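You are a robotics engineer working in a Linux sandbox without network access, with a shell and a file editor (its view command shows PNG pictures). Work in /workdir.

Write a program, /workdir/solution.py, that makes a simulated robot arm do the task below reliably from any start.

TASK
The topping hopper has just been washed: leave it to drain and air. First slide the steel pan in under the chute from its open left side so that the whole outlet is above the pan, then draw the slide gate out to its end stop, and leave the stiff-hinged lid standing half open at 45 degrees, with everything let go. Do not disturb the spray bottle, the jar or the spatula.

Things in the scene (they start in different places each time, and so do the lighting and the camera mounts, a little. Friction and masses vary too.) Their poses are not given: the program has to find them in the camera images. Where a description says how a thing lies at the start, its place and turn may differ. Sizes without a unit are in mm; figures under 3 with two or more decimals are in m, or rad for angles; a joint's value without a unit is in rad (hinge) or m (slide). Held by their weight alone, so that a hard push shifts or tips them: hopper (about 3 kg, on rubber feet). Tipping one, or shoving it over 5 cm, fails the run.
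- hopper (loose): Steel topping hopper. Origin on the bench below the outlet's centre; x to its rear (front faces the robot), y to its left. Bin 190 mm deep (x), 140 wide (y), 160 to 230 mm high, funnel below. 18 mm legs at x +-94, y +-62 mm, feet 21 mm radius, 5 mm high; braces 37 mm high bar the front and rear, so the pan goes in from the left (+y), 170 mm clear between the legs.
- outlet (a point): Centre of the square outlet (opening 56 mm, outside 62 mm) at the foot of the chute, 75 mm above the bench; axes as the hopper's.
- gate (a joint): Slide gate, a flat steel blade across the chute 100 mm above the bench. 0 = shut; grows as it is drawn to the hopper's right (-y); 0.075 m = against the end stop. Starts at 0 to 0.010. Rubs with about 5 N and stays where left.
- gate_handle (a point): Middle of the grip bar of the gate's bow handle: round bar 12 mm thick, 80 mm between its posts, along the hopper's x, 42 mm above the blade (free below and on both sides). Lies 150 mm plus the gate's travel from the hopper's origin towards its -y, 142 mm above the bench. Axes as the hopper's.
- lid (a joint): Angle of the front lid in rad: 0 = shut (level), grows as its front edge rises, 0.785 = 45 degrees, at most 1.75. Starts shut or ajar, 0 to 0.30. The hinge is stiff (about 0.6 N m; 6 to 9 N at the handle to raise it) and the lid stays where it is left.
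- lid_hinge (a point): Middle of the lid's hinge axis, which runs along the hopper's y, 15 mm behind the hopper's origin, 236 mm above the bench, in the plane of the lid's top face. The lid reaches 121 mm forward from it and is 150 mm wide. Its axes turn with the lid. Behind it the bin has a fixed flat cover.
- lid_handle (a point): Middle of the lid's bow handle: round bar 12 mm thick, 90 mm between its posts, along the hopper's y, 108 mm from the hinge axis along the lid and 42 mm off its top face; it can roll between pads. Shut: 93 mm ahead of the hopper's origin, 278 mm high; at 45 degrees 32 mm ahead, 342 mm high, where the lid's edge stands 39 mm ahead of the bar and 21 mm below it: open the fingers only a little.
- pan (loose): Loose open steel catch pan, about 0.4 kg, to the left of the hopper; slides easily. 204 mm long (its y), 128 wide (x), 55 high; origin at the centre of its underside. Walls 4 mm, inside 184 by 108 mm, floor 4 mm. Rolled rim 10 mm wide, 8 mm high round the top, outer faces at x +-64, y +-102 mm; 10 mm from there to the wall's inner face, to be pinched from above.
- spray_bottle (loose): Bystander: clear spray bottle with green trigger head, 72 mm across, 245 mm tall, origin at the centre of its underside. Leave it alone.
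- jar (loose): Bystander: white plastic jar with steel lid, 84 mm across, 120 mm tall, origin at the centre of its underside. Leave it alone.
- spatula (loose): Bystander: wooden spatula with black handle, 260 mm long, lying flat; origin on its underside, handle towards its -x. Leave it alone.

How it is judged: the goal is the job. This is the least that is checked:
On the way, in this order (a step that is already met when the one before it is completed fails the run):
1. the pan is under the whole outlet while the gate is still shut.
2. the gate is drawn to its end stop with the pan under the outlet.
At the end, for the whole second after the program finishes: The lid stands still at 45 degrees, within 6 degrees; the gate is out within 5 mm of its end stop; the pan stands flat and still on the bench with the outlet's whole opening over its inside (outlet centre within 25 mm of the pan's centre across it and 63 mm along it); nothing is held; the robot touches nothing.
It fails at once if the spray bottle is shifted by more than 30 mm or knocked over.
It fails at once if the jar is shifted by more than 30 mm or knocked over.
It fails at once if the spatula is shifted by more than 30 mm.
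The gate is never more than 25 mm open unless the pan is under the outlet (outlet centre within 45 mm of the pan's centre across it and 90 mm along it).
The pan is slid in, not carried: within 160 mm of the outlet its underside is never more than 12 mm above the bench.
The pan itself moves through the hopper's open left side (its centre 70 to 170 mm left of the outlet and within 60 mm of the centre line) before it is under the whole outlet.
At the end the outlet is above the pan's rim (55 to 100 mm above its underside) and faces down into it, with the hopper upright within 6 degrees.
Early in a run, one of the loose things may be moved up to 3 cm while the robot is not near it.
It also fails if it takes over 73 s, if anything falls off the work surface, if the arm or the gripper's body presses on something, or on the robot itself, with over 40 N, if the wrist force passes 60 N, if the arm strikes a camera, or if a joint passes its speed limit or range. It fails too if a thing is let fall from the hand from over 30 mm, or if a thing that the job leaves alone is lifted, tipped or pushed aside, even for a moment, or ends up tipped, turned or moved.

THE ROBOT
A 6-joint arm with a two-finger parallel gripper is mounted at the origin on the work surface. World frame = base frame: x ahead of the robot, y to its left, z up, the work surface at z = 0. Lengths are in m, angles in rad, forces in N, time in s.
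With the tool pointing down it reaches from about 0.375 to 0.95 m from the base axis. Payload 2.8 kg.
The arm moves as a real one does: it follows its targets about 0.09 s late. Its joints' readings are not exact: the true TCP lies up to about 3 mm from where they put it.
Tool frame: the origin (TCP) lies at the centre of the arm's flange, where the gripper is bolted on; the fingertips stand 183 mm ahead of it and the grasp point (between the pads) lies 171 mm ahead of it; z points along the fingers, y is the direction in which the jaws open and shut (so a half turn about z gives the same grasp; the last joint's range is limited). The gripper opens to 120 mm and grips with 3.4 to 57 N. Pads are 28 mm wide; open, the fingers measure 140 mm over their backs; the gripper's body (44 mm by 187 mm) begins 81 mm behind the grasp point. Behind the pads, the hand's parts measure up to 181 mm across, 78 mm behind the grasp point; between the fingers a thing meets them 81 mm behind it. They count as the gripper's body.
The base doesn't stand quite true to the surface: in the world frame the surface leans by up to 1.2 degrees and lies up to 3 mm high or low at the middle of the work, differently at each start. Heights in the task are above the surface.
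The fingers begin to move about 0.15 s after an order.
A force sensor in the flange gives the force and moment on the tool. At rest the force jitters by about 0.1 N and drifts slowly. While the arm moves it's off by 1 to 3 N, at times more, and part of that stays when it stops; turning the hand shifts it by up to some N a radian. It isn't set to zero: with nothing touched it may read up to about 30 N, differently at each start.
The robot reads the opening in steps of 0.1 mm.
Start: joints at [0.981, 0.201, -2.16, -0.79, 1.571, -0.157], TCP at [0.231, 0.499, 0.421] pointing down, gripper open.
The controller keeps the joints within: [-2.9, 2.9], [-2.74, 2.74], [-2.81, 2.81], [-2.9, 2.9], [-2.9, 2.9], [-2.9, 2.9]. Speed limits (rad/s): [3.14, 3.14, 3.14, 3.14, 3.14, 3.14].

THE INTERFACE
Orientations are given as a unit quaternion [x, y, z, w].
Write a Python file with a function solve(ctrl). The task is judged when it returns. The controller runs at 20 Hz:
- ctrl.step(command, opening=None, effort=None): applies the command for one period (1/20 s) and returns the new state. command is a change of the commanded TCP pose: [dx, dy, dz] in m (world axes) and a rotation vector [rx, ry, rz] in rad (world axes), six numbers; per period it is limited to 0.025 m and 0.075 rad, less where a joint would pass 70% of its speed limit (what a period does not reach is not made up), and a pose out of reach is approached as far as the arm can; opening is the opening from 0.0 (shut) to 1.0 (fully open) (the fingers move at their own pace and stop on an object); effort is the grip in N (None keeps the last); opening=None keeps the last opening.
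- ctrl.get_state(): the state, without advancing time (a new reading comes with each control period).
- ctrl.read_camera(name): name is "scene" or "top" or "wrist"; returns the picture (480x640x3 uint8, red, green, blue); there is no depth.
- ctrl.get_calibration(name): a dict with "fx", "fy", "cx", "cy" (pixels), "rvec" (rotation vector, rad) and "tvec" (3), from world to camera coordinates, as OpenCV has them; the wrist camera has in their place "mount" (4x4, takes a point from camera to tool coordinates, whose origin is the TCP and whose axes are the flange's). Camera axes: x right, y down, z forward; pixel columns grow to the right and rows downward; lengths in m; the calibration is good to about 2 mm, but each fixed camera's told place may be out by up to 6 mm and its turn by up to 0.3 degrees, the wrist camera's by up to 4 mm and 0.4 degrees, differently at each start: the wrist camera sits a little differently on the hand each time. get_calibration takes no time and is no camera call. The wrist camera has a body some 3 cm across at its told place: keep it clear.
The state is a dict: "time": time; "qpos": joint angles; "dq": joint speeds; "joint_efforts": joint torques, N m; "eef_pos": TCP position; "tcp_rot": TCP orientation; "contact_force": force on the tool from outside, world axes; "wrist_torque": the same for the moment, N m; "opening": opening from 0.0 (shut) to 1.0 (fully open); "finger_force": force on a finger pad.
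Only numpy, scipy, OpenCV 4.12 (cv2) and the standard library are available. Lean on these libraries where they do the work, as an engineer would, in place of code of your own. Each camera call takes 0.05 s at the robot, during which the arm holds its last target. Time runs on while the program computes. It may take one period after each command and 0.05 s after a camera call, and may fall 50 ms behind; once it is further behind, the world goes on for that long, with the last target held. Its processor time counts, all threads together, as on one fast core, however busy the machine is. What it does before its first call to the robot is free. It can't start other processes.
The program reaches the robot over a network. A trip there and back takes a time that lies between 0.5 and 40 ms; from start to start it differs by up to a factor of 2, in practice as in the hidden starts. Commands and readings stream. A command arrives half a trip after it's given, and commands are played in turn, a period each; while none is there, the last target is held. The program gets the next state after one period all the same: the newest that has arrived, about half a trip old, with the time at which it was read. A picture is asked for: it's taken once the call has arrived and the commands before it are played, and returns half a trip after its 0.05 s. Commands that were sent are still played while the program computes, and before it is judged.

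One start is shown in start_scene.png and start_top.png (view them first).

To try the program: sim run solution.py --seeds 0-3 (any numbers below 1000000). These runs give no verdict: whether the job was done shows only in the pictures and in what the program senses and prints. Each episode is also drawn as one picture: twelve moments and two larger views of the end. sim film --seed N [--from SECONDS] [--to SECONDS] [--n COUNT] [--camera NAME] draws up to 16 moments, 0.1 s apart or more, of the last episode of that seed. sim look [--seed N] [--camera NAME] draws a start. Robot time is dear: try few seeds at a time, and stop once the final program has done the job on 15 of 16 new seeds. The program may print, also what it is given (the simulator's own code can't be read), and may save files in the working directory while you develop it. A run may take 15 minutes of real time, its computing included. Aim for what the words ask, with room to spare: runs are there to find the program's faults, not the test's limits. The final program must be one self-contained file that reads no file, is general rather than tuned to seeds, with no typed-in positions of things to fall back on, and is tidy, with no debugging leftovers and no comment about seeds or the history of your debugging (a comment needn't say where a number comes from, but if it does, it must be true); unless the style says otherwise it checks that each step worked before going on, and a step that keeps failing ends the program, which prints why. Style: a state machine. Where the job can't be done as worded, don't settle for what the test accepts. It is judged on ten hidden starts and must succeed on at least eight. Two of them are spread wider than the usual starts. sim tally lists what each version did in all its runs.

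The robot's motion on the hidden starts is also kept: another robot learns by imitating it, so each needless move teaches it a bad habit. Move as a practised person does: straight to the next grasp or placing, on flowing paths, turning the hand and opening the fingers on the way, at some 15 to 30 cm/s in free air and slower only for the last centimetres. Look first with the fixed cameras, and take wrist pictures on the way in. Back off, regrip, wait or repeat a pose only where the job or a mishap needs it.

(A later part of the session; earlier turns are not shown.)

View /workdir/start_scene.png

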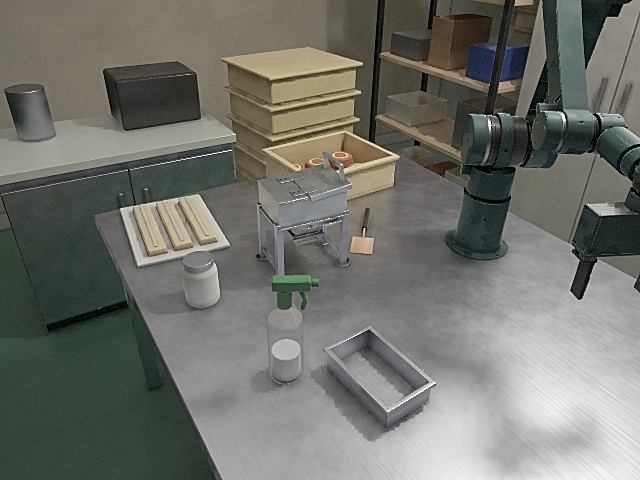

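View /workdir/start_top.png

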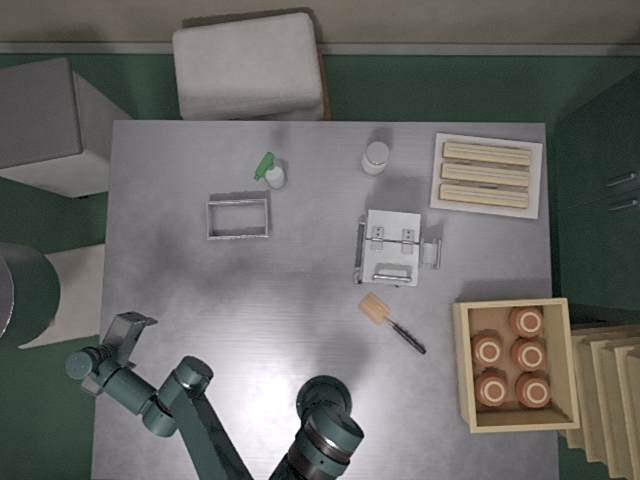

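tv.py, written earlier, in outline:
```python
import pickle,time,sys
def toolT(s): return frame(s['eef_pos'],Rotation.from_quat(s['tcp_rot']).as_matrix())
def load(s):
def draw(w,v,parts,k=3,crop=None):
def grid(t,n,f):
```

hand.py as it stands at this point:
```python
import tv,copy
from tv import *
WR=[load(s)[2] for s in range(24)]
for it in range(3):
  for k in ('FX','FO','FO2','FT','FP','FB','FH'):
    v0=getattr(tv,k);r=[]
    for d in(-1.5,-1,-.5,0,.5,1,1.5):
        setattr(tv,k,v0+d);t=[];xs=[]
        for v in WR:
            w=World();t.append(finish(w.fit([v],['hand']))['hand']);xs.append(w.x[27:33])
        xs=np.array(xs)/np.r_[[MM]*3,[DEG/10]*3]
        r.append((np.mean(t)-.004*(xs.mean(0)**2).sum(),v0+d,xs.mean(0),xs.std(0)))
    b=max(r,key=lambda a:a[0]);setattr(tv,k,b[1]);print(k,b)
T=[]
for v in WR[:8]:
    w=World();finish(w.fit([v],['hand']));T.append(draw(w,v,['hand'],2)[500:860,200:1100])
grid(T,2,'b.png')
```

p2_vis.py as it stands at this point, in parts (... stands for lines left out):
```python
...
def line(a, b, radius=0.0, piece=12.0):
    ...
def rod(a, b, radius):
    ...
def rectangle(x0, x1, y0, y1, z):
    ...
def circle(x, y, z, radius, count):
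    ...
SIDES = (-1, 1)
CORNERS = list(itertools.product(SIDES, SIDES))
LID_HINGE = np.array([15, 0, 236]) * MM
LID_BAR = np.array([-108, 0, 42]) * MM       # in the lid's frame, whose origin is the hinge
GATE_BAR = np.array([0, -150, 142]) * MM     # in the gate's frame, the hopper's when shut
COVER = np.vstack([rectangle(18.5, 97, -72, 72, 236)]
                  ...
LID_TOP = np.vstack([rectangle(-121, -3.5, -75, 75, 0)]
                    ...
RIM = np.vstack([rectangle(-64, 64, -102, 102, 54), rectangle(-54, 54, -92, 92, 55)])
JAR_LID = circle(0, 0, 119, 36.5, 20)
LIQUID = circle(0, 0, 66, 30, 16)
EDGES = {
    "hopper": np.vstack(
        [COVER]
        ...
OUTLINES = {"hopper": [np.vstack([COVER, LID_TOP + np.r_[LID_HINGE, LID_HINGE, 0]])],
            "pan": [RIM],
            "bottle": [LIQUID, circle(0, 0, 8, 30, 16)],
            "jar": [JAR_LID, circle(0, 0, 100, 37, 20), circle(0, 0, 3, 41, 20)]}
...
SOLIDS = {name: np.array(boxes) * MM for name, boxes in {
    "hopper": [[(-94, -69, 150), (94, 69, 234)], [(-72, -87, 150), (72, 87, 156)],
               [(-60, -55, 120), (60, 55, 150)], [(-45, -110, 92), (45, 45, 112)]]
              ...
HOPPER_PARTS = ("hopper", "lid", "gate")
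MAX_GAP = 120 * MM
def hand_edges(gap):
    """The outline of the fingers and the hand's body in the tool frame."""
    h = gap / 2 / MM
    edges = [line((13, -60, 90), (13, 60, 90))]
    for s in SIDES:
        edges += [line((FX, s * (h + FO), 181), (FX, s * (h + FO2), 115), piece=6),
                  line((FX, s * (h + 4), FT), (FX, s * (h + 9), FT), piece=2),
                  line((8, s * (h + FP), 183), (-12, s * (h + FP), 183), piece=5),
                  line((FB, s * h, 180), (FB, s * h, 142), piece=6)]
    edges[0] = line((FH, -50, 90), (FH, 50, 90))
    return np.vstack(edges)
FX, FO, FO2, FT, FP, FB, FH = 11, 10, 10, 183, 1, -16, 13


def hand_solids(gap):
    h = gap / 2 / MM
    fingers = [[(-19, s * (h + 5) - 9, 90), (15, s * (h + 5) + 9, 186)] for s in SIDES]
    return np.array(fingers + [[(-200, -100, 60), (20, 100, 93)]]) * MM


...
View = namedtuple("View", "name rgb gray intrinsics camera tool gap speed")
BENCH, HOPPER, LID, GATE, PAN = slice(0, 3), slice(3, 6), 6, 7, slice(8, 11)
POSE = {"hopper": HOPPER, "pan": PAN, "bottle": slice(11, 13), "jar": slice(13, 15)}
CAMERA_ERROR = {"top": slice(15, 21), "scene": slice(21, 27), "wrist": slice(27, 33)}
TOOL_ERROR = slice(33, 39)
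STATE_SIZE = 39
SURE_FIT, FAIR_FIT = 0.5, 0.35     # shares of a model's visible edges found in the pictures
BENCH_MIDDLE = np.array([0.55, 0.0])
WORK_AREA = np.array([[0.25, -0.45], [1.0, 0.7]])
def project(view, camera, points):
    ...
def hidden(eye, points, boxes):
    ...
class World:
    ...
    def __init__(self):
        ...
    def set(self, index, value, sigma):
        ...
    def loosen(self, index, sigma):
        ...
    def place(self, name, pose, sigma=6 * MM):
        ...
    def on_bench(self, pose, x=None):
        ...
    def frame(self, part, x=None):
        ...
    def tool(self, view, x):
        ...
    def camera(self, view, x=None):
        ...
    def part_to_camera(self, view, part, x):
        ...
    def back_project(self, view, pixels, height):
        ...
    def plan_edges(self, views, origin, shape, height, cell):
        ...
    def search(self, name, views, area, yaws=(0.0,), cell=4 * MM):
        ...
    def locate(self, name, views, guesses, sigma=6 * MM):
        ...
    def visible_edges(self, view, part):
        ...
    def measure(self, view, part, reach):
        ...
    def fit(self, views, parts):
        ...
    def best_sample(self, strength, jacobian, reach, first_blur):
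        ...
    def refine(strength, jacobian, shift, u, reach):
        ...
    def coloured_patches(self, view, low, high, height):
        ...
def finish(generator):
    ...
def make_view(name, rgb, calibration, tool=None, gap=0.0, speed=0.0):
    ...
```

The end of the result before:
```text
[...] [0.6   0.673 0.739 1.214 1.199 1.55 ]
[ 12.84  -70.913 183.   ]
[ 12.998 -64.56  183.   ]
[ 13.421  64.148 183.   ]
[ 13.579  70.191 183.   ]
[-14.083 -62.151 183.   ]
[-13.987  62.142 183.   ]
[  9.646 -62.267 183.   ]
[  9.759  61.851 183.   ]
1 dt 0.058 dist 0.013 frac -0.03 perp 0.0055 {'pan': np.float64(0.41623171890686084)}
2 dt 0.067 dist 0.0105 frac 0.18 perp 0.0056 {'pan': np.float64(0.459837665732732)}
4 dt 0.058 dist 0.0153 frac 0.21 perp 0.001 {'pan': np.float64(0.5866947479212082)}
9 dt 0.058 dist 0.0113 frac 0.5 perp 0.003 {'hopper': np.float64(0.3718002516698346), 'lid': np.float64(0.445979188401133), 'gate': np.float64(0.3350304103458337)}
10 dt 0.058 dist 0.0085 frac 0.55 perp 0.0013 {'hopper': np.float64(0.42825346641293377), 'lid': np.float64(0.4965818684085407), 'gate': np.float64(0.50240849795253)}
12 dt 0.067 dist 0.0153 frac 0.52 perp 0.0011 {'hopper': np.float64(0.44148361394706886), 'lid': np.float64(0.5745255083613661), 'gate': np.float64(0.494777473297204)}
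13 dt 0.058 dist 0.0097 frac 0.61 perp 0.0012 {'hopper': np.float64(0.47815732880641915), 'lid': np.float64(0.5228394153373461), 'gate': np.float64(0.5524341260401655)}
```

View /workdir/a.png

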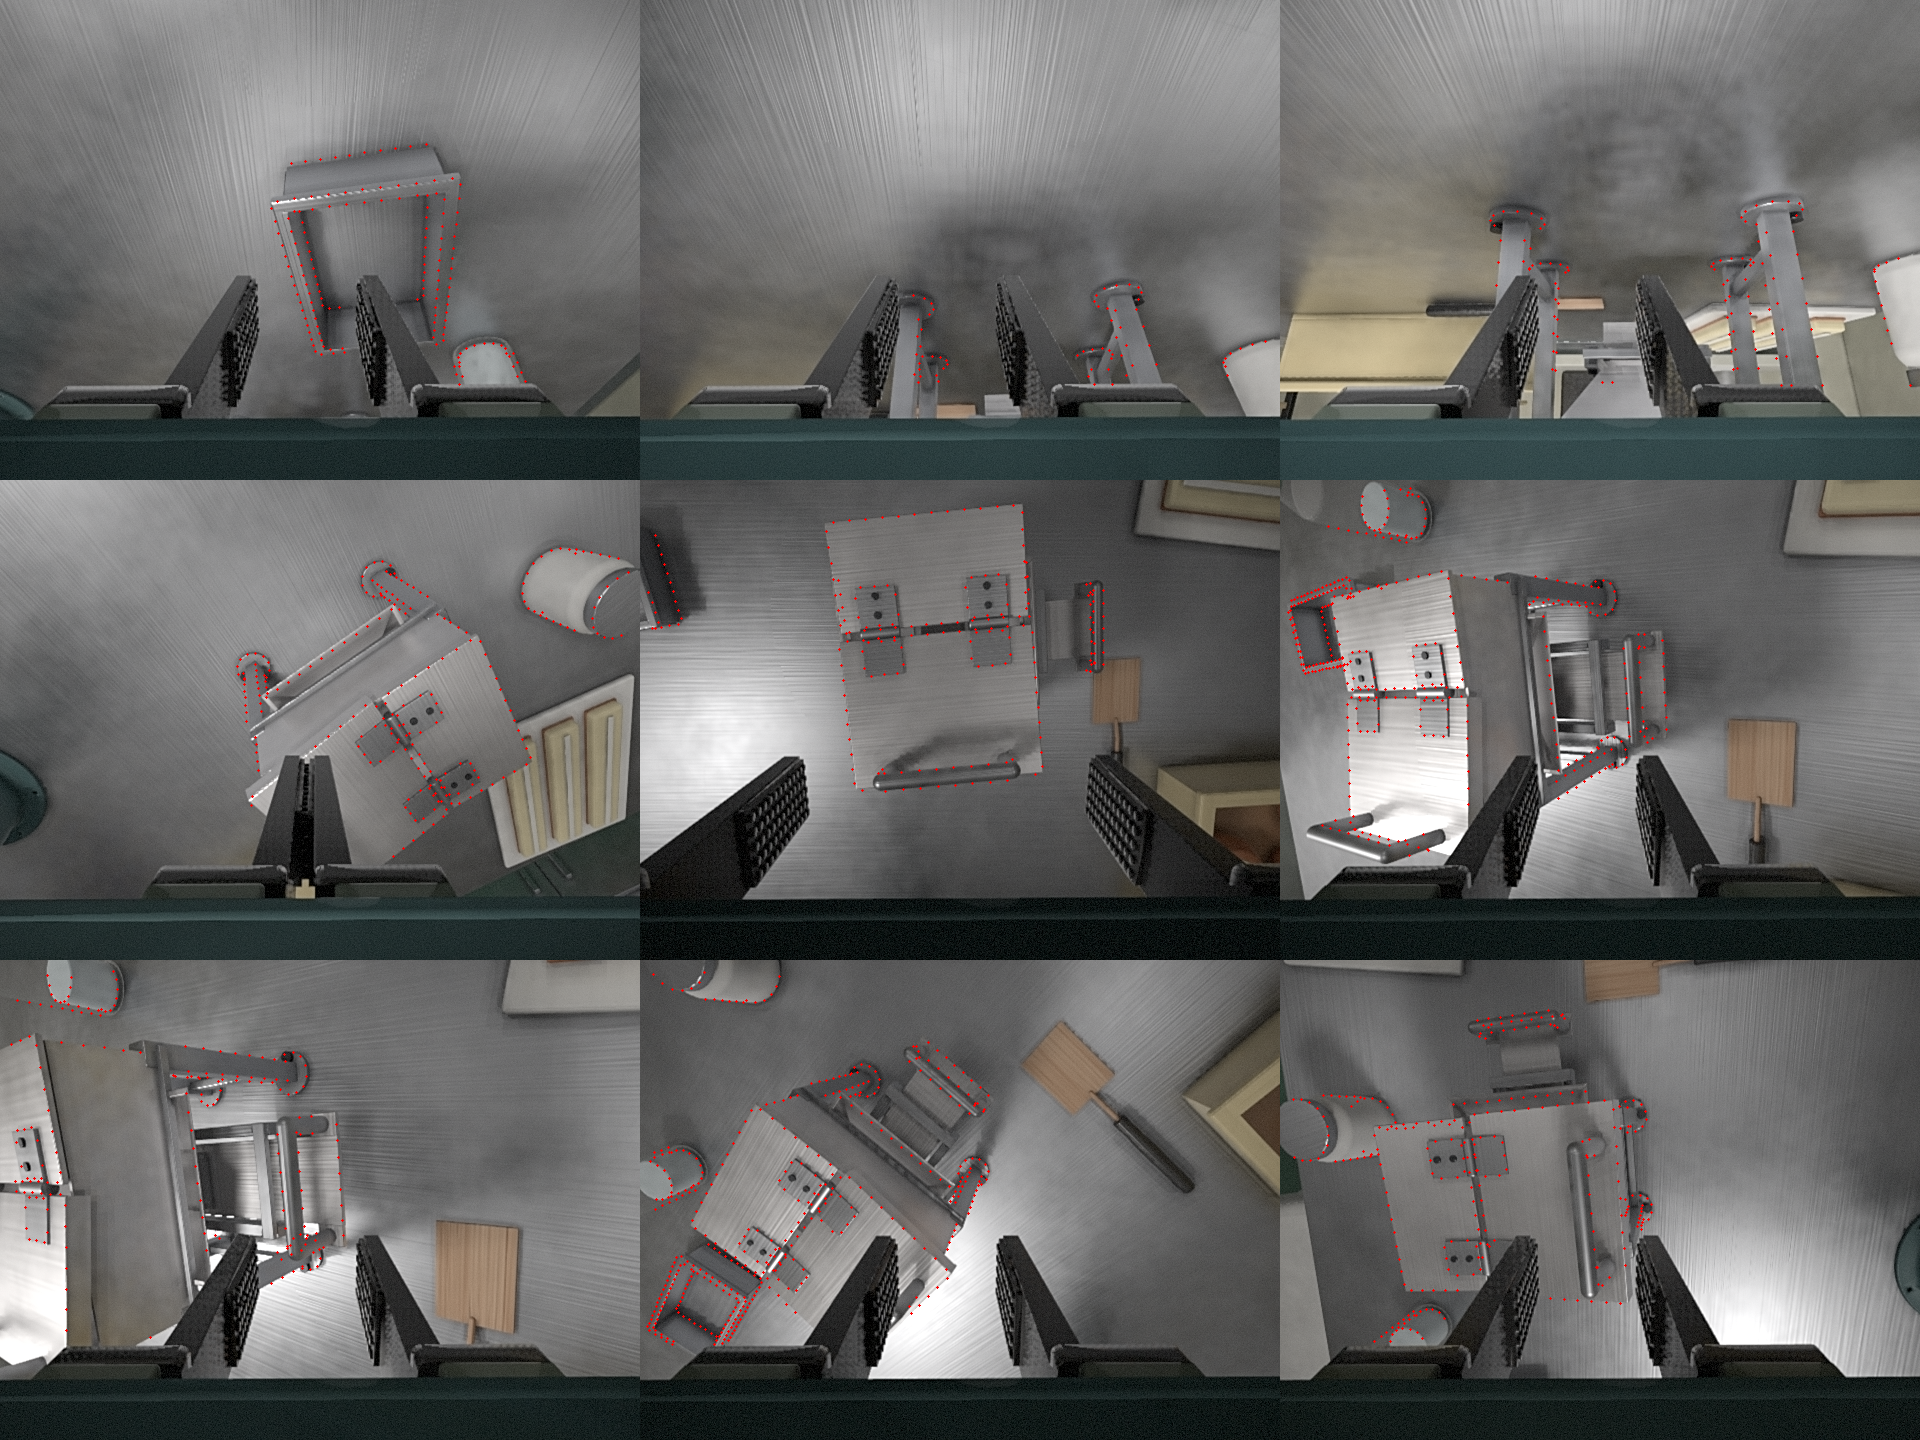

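```bash
cd /workdir; sim film --seed 0 --from 0 --to 6 --n 16 --camera top; cat > hand.py <<'E'
import tv,copy
from tv import *
WR=[load(s)[2] for s in range(24)]
for k,v in dict(FX=13.5,FO=9.5,FO2=10,FT=183,FP=1.5,FB=-13,FH=14.5).items(): setattr(tv,k,v)
for it in range(3):
  for k in ('FO','FO2','FP','FB','FH','FT'):
    v0=getattr(tv,k);r=[]
    for d in(-1,-.5,0,.5,1):
        setattr(tv,k,v0+d);t=[];xs=[]
        for v in WR:
            w=World();t.append(finish(w.fit([v],['hand']))['hand']);xs.append(w.x[27:33])
        xs=np.array(xs)/np.r_[[MM]*3,[DEG/10]*3]
        r.append((np.mean(t)-.01*(xs.mean(0)**2).sum(),v0+d,xs.mean(0),xs.std(0),xs[0],min(t)))
    b=max(r,key=lambda a:a[0]);setattr(tv,k,b[1]);print(k,b)
E
export OPENBLAS_NUM_THREADS=1; python3 hand.py | tail -6; ls -t pics | head -1
```

```text
picture: /workdir/pics/part_0_0.png
FO (np.float64(0.7700154983425755), 8.5, array([ 0.42 , -0.823,  0.897, -0.427,  0.231, -0.058]), array([1.316, 1.612, 1.752, 0.677, 0.713, 1.233]), array([-0.948, -2.424,  1.021, -0.455,  0.786,  1.832]), np.float64(0.6733611934210221))
FO2 (np.float64(0.7700154983425755), 10.5, array([ 0.42 , -0.823,  0.897, -0.427,  0.231, -0.058]), array([1.316, 1.612, 1.752, 0.677, 0.713, 1.233]), array([-0.948, -2.424,  1.021, -0.455,  0.786,  1.832]), np.float64(0.6733611934210221))
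FP (np.float64(0.7700154983425755), 1.5, array([ 0.42 , -0.823,  0.897, -0.427,  0.231, -0.058]), array([1.316, 1.612, 1.752, 0.677, 0.713, 1.233]), array([-0.948, -2.424,  1.021, -0.455,  0.786,  1.832]), np.float64(0.6733611934210221))
FB (np.float64(0.7851921185525857), -10.5, array([ 0.417, -0.834,  0.792, -0.227,  0.23 , -0.06 ]), array([1.294, 1.619, 1.768, 0.777, 0.678, 1.18 ]), array([-0.895, -2.471,  0.895, -0.204,  0.739,  1.941]), np.float64(0.7061978303869526))
FH (np.float64(0.7919771807513982), 14.5, array([ 0.432, -0.558,  0.432,  0.54 ,  0.309,  0.091]), array([1.297, 1.491, 1.714, 0.78 , 0.697, 1.264]), array([-0.936, -2.161,  0.333,  0.537,  0.887,  1.88 ]), np.float64(0.6435811672247121))
FT (np.float64(0.7962764680194803), 180.5, array([ 0.424, -0.548,  0.281,  0.37 ,  0.258, -0.019]), array([1.294, 1.624, 1.779, 0.713, 0.711, 1.211]), array([-0.923, -2.215,  0.389,  0.162,  0.866,  2.015]), np.float64(0.6760188123116089))
part_0_0.png
```

View /workdir/pics/part_0_0.png

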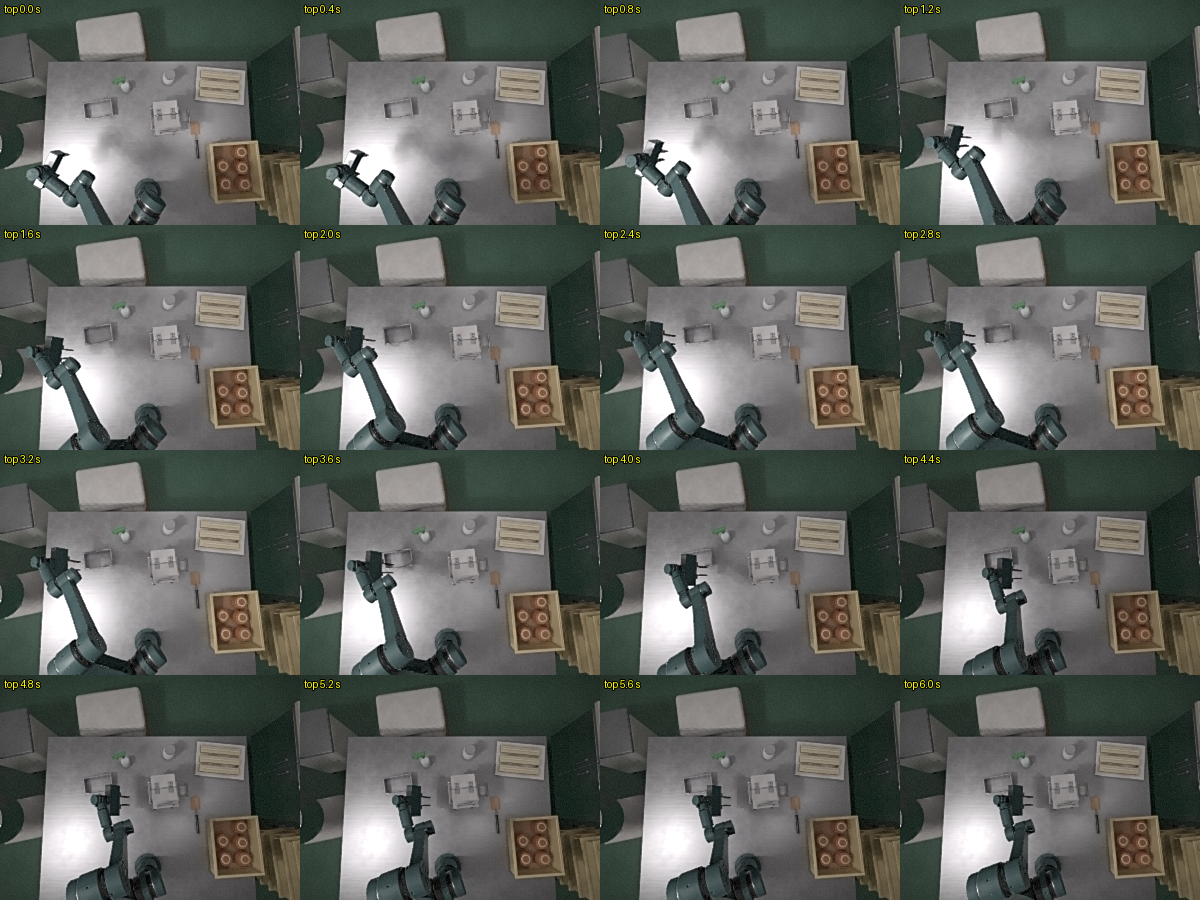

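```bash
cd /workdir; python3 - <<'E'
s=open('p2_vis.py').read()
a=s.index('    edges = [line((13, -60');b=s.index('def hand_solids')
s=s[:a]+'''    edges = [line((14.5, -50, 90), (14.5, 50, 90))]
    for s in SIDES:
        edges += [line((13.5, s * (h + 8.5), 181), (13.5, s * (h + 10.5), 115), piece=6),
                  line((13.5, s * (h + 4), 180.5), (13.5, s * (h + 8), 180.5), piece=2),
                  line((9, s * (h + 1.5), 183), (-10, s * (h + 1.5), 183), piece=5),
                  line((-10.5, s * h, 180), (-10.5, s * h, 142), piece=6)]
    return np.vstack(edges)


'''+s[b:]
s=s.replace("(15, s * (h + 5) + 9, 186)","(16, s * (h + 5) + 9, 186)").replace("(-19, s * (h + 5) - 9, 90)","(-17, s * (h + 5) - 9, 90)")
open('p2_vis.py','w').write(s)
E
cat > p3_plan.py <<'E'
# ---------------------------------------------------------------- grasps and the pan's way in

# A hand pose is the tool's frame moved to the grasp point between the pads.
GRASP_POINT = 171 * MM * Z
PAN_REST = 22 * MM          # the pan's centre ends this far left of the outlet, leaving room for the hand

# Balls (x, y, z, radius) about the grasp point that cover the hand, its camera and the wrist.
HAND_BALLS = np.array(
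    [(x, y, z, 10) for x in (-14, 14) for y in (-86, -45, 0, 45, 86) for z in (-88, -118, -148)]
    + [(x, y, z, 8) for x in (-7, 7) for y in (-12, 12) for z in (5, -25, -55)]
    + [(66, 5, -151, 20), (0, 0, -171, 42), (0, 0, -228, 50), (0, 0, -265, 45)]) * MM


def pointing_down(yaw, sideways=0.0, forwards=0.0):
    """A tool orientation: turned by yaw, then with the wrist leant towards +y and towards +x."""
    return rot(forwards * Y) @ rot(-sideways * X) @ rot(yaw * Z) @ np.diag([1.0, -1, -1])


def pan_grasp(lean):
    """Pinch the near long rim, the wrist leant away from the hopper and by lean towards the robot.
    A leaning pinch sits higher, or the outer fingertip would meet the wall below the rim."""
    height = 52 if lean else 46
    return frame(np.array([-59, 58, height]) * MM, pointing_down(90 * DEG, 32 * DEG, -lean))


def drawn_back(hand, distance):
    return hand @ frame(-distance * Z)


def spline_basis(count, samples):
    degree = min(3, count - 1)
    knots = np.r_[[0] * degree, np.linspace(0, 1, count - degree + 1), [1] * degree]
    return BSpline(knots, np.eye(count), degree)(np.linspace(0, 1, samples))


def box_distance(points, half):
    d = np.abs(points) - half
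    return norm(np.maximum(d, 0)) + np.minimum(d.max(-1), 0)


def complex_to_xy(z):
    return np.stack([z.real, z.imag], -1)


class SlidePlanner:
    """Finds a smooth way for the held pan. Poses are (x, y, yaw) in the hopper's frame."""

    # The feet and braces as discs (x, y, radius), shrunk by the rim's 6 mm overhang.
    STAND = np.array([(94 * i, 62 * j, 15) for i, j in CORNERS]
                     + [(94 * i, 22 * j, 4) for i, j in CORNERS]) * MM
    RIM_HALF = np.array([64, 102]) * MM
    BIN_HALF = np.array([104, 90]) * MM
    COUNT, SAMPLES = 9, 60

    def __init__(self, bystanders, hand_in_pan):
        """bystanders: upright cylinders as rows (x, y, radius, bottom, top)."""
        self.bystanders = bystanders
        self.balls = apply(hand_in_pan, HAND_BALLS[:, :3])
        self.basis = spline_basis(self.COUNT, self.SAMPLES)

    def gaps(self, poses):
        """For each pose, the gaps to the hopper and the gaps to the bystanders."""
        centre, turn = (poses[:, :1] + 1j * poses[:, 1:2]), np.exp(1j * poses[:, 2:])
        balls, radii = centre + turn * (self.balls[:, 0] + 1j * self.balls[:, 1]), HAND_BALLS[:, 3]
        heights = self.balls[:, 2]

        def from_pan(discs):
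            local = (discs[:, 0] + 1j * discs[:, 1] - centre) / turn
            return box_distance(complex_to_xy(local), self.RIM_HALF) - discs[:, 2]

        def from_hand(x, y, radius, bottom, top):
            near = (heights + radii > bottom - 0.01) & (heights - radii < top + 0.01)
            return (np.abs(balls[:, near] - (x + 1j * y)) - radii[near]).min(1, initial=1.0) - radius

        high = heights + radii > 0.115
        to_bin = (box_distance(complex_to_xy(balls[:, high]), self.BIN_HALF) - radii[high]).min(1)
        to_hopper = np.c_[from_pan(self.STAND), from_hand(-0.094, 0.062, 0.012, 0, 0.16), to_bin]
        low = self.bystanders[self.bystanders[:, 3] < 0.055]
        return to_hopper, np.column_stack([from_pan(low)] + [from_hand(*b) for b in self.bystanders])

    def crowding(self, poses):
        to_hopper, to_bystanders = self.gaps(poses)
        return np.logaddexp(0, np.c_[(0.004 - to_hopper) / 0.003, (0.012 - to_bystanders) / 0.006])

    def optimise(self, guess):
        scale = np.array([1, 1, 0.12])
        eye = np.eye(self.COUNT)
        shape = np.kron(np.vstack([6 * np.diff(eye, axis=0), 14 * np.diff(eye, 2, axis=0)]), np.diag(scale))
        linear = np.vstack([shape, np.kron(eye[-1], np.diag([150, 70, 7]))])
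        wanted = np.r_[np.zeros(len(shape)), 0, 70 * PAN_REST, 0]

        def controls(free):
            return np.vstack([guess[0], free.reshape(-1, 3)])

        def residuals(free):
            points = controls(free)
            return np.r_[linear @ points.ravel() - wanted, self.crowding(self.basis @ points).ravel()]

        def jacobian(free):
            poses = self.basis @ controls(free)
            base = self.crowding(poses)
            slopes = np.stack([(self.crowding(poses + 1e-5 * e) - base) / 1e-5 for e in np.eye(3)], -1)
            rows = np.einsum("sgd,sc->sgcd", slopes, self.basis).reshape(base.size, -1)
            return np.vstack([linear, rows])[:, 3:]

        result = least_squares(residuals, guess[1:].ravel(), jacobian, method="lm", ftol=2e-3, max_nfev=40,
                               x_scale=np.tile(1 / scale, self.COUNT - 1))
        return result.cost, self.basis @ controls(result.x)

    def plan(self, start):
        """The pan's poses along the way, with the least gaps to the hopper and to the bystanders."""
        straight = [(0, 0.21, 0), (0, 0.15, 0), (0, 0.09, 0), (0, 0.05, 0), (0, PAN_REST, 0)]
        slanting = [(-0.13, 0.2, 0.7), (-0.06, 0.14, 0.65), (-0.01, 0.08, 0.35), (0, 0.05, 0.15), (0, PAN_REST, 0)]
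        plans = []
        for entry in (straight, slanting):
            lead = np.linspace(start, entry[0], self.COUNT - len(entry), endpoint=False)
            cost, poses = self.optimise(np.vstack([lead, entry]))
            plans.append((cost, poses, *(gaps.min() for gaps in self.gaps(poses))))
            if plans[-1][2] > 8 * MM and plans[-1][3] > 20 * MM:
                break
        return min(plans, key=lambda plan: plan[0])[1:]


E
cat > mc.py <<'E'
import tv,os
from tv import *
exec(open('p3_plan.py').read())
if not os.path.exists('X.npy'): np.save('X.npy',[first(s,False)[0].x for s in range(24)])
XS=np.load('X.npy')
print(XS[:,3:15].min(0),XS[:,3:15].max(0))
def rel(x):
    f=lambda p:rot(-x[5]*Z)[:2,:2]@(p-x[3:5]);b=f(x[11:13]);j=f(x[13:15])
    return np.r_[f(x[8:10]),x[10]-x[5]],np.array([[*b,.036,0,.175],[*b,.062,.18,.245],[*j,.042,0,.12]])
def run(x):
    st,by=rel(x);o=[]
    for lean in(0,20,30):
        t=time.process_time();P=SlidePlanner(by,pan_grasp(lean*DEG));ps,a,b=P.plan(st);o.append((a*1e3,b*1e3,time.process_time()-t,ps))
    return o
ims=[]
for s in range(24):
    o=run(XS[s]);print(s,'|'.join('%5.1f %5.1f %.2f %s'%(*k[:3],(k[3][-1]*[1e3,1e3,57]).round()) for k in o))
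    if s in(0,1,7,10,11,13,14,15,19):
        im=np.full((600,600,3),255,np.uint8);px=lambda p:(int(520-p[1]*1e3),int(230-p[0]*700*1/.7))
        st,by=rel(XS[s])
        for d in list(SlidePlanner.STAND)+list(by): cv2.circle(im,px(d),int(d[2]*1e3),(0,0,255),1)
        for p in o[1][3][::5].tolist()+[o[1][3][-1]]:
            c=np.array([[-64,-102],[64,-102],[64,102],[-64,102]])*MM@rot(p[2]*Z)[:2,:2].T+p[:2]
            cv2.polylines(im,[np.array([px(q) for q in c])],True,(120,60,0),1)
        ims.append(im)
grid(ims,3,'a.png')
rg=np.random.default_rng(0);R=[]
for k in range(200):
    x=XS[rg.integers(24)].copy()
    for sl in(slice(8,11),slice(11,13),slice(13,15)): x[sl]=XS[rg.integers(24)][sl]
    st,by=rel(x)
    if (box_distance(by[::2,:2],[.115,.083])<.05).any() or min(g.min() for g in SlidePlanner(by,pan_grasp(.5)).gaps(st[None]))<.015: continue
    R.append([[k[0],k[1]] for k in run(x)])
R=np.array(R);print(len(R))
for th in((0,0),(1,5),(5,12),(8,25)): print(th,((R[...,0]>th[0])&(R[...,1]>th[1])).mean(0))
E
export OPENBLAS_NUM_THREADS=1; python3 mc.py
```

View /workdir/a.png

```text
[ 0.505 -0.204 -0.625  0.009  0.001  0.365  0.198 -0.337  0.685  0.156  0.737 -0.215] [0.68  0.005 0.341 0.319 0.008 0.615 0.421 0.332 0.79  0.235 0.862 0.087]
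0   8.0  71.7 0.01 [ 1. 24. -1.]|  8.3  71.6 0.01 [ 1. 24. -1.]|  8.7  71.6 0.01 [ 0. 23. -1.]
1   0.9   0.1 0.11 [-7. 68. 24.]| -0.6  -2.9 0.11 [ 4. 13.  3.]|  0.5  -5.9 0.06 [-1. 20. -1.]
2   8.0  80.1 0.03 [ 1. 24. -1.]|  8.3  81.0 0.01 [ 1. 24. -1.]|  8.7  80.8 0.01 [ 0. 23. -1.]
3   8.1  58.6 0.02 [ 1. 24. -1.]|  8.4  68.5 0.02 [ 1. 24. -1.]|  8.7  68.6 0.02 [ 0. 23. -1.]
4   8.0 164.0 0.01 [ 1. 24. -1.]|  8.3 164.1 0.01 [ 1. 24. -1.]|  8.7 164.1 0.01 [ 0. 23. -1.]
5   8.1  30.0 0.03 [ 1. 24. -1.]|  8.3  31.8 0.03 [ 1. 24. -1.]|  8.7  31.0 0.03 [ 1. 23. -1.]
6   8.0 143.6 0.03 [ 1. 24. -1.]|  8.3 143.6 0.02 [ 1. 24. -1.]|  8.6 143.6 0.01 [ 0. 23. -1.]
7   5.2  13.3 0.06 [ 1. 23.  1.]|  8.4  22.8 0.06 [ 1. 24. -1.]|  8.8  23.2 0.05 [ 1. 24. -1.]
8   8.1  28.7 0.04 [ 1. 24. -1.]|  8.4  32.0 0.02 [ 1. 24. -1.]|  8.7  32.1 0.02 [ 1. 23. -1.]
9   8.0  64.2 0.04 [ 1. 24. -1.]|  8.3  64.2 0.01 [ 1. 24. -1.]|  8.7  64.2 0.01 [ 0. 23. -1.]
10   1.7   1.6 0.07 [ 1. 20. -4.]|  1.7   1.2 0.05 [ 0. 21. -4.]|  1.7   1.3 0.05 [ 0. 21. -4.]
11 -14.9 -45.4 0.09 [-5.  5. -5.]|-11.7 -45.5 0.08 [-2. 21.  1.]|-11.7 -45.9 0.07 [-6. 20. -2.]
12   8.0  57.3 0.05 [ 1. 24. -1.]|  8.3  57.3 0.02 [ 1. 24. -1.]|  8.6  57.2 0.02 [ 0. 23. -1.]
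13   7.1  19.6 0.11 [ 1. 25. -0.]|  8.5  25.0 0.06 [ 1. 24. -1.]|  8.9  25.3 0.05 [ 1. 24. -1.]
14   8.0  28.2 0.04 [ 1. 24. -1.]|  8.3  28.2 0.02 [ 1. 24. -1.]|  8.6  28.2 0.02 [ 0. 23. -1.]
15   8.1  30.4 0.03 [ 1. 24. -1.]|  8.4  36.3 0.02 [ 1. 24. -1.]|  8.7  35.3 0.02 [ 0. 23. -1.]
16   8.0  46.4 0.01 [ 1. 24. -1.]|  8.3  46.4 0.01 [ 1. 24. -1.]|  8.7  46.4 0.01 [ 0. 23. -1.]
17   8.0  40.8 0.02 [ 1. 24. -1.]|  8.3  48.8 0.02 [ 1. 24. -1.]|  8.7  48.8 0.02 [ 0. 23. -1.]
18   8.0  87.4 0.01 [ 1. 24. -1.]|  8.3  87.4 0.01 [ 1. 24. -1.]|  8.7  87.4 0.01 [ 0. 23. -1.]
19   1.4   4.0 0.09 [ 0. 46. 11.]|  4.0  13.1 0.08 [ 1. 23. -1.]|  4.3  12.8 0.06 [ 0. 23. -2.]
20   8.0 100.8 0.01 [ 1. 24. -1.]|  8.3 100.5 0.01 [ 1. 24. -1.]|  8.7 100.2 0.01 [ 0. 23. -1.]
21   8.0  34.4 0.02 [ 1. 24. -1.]|  8.3  34.2 0.02 [ 1. 24. -1.]|  8.7  34.3 0.02 [ 0. 23. -1.]
22   8.0  25.1 0.01 [ 1. 24. -1.]|  8.3  24.9 0.01 [ 1. 24. -1.]|  8.7  24.9 0.01 [ 0. 23. -1.]
23   7.6  24.7 0.04 [ 1. 24. -1.]|  8.3  30.2 0.02 [ 1. 24. -1.]|  8.7  30.3 0.02 [ 1. 23. -1.]
157
(0, 0) [0.924 0.949 0.949]
(1, 5) [0.911 0.943 0.943]
(5, 12) [0.898 0.904 0.904]
(8, 25) [0.548 0.866 0.866]
```

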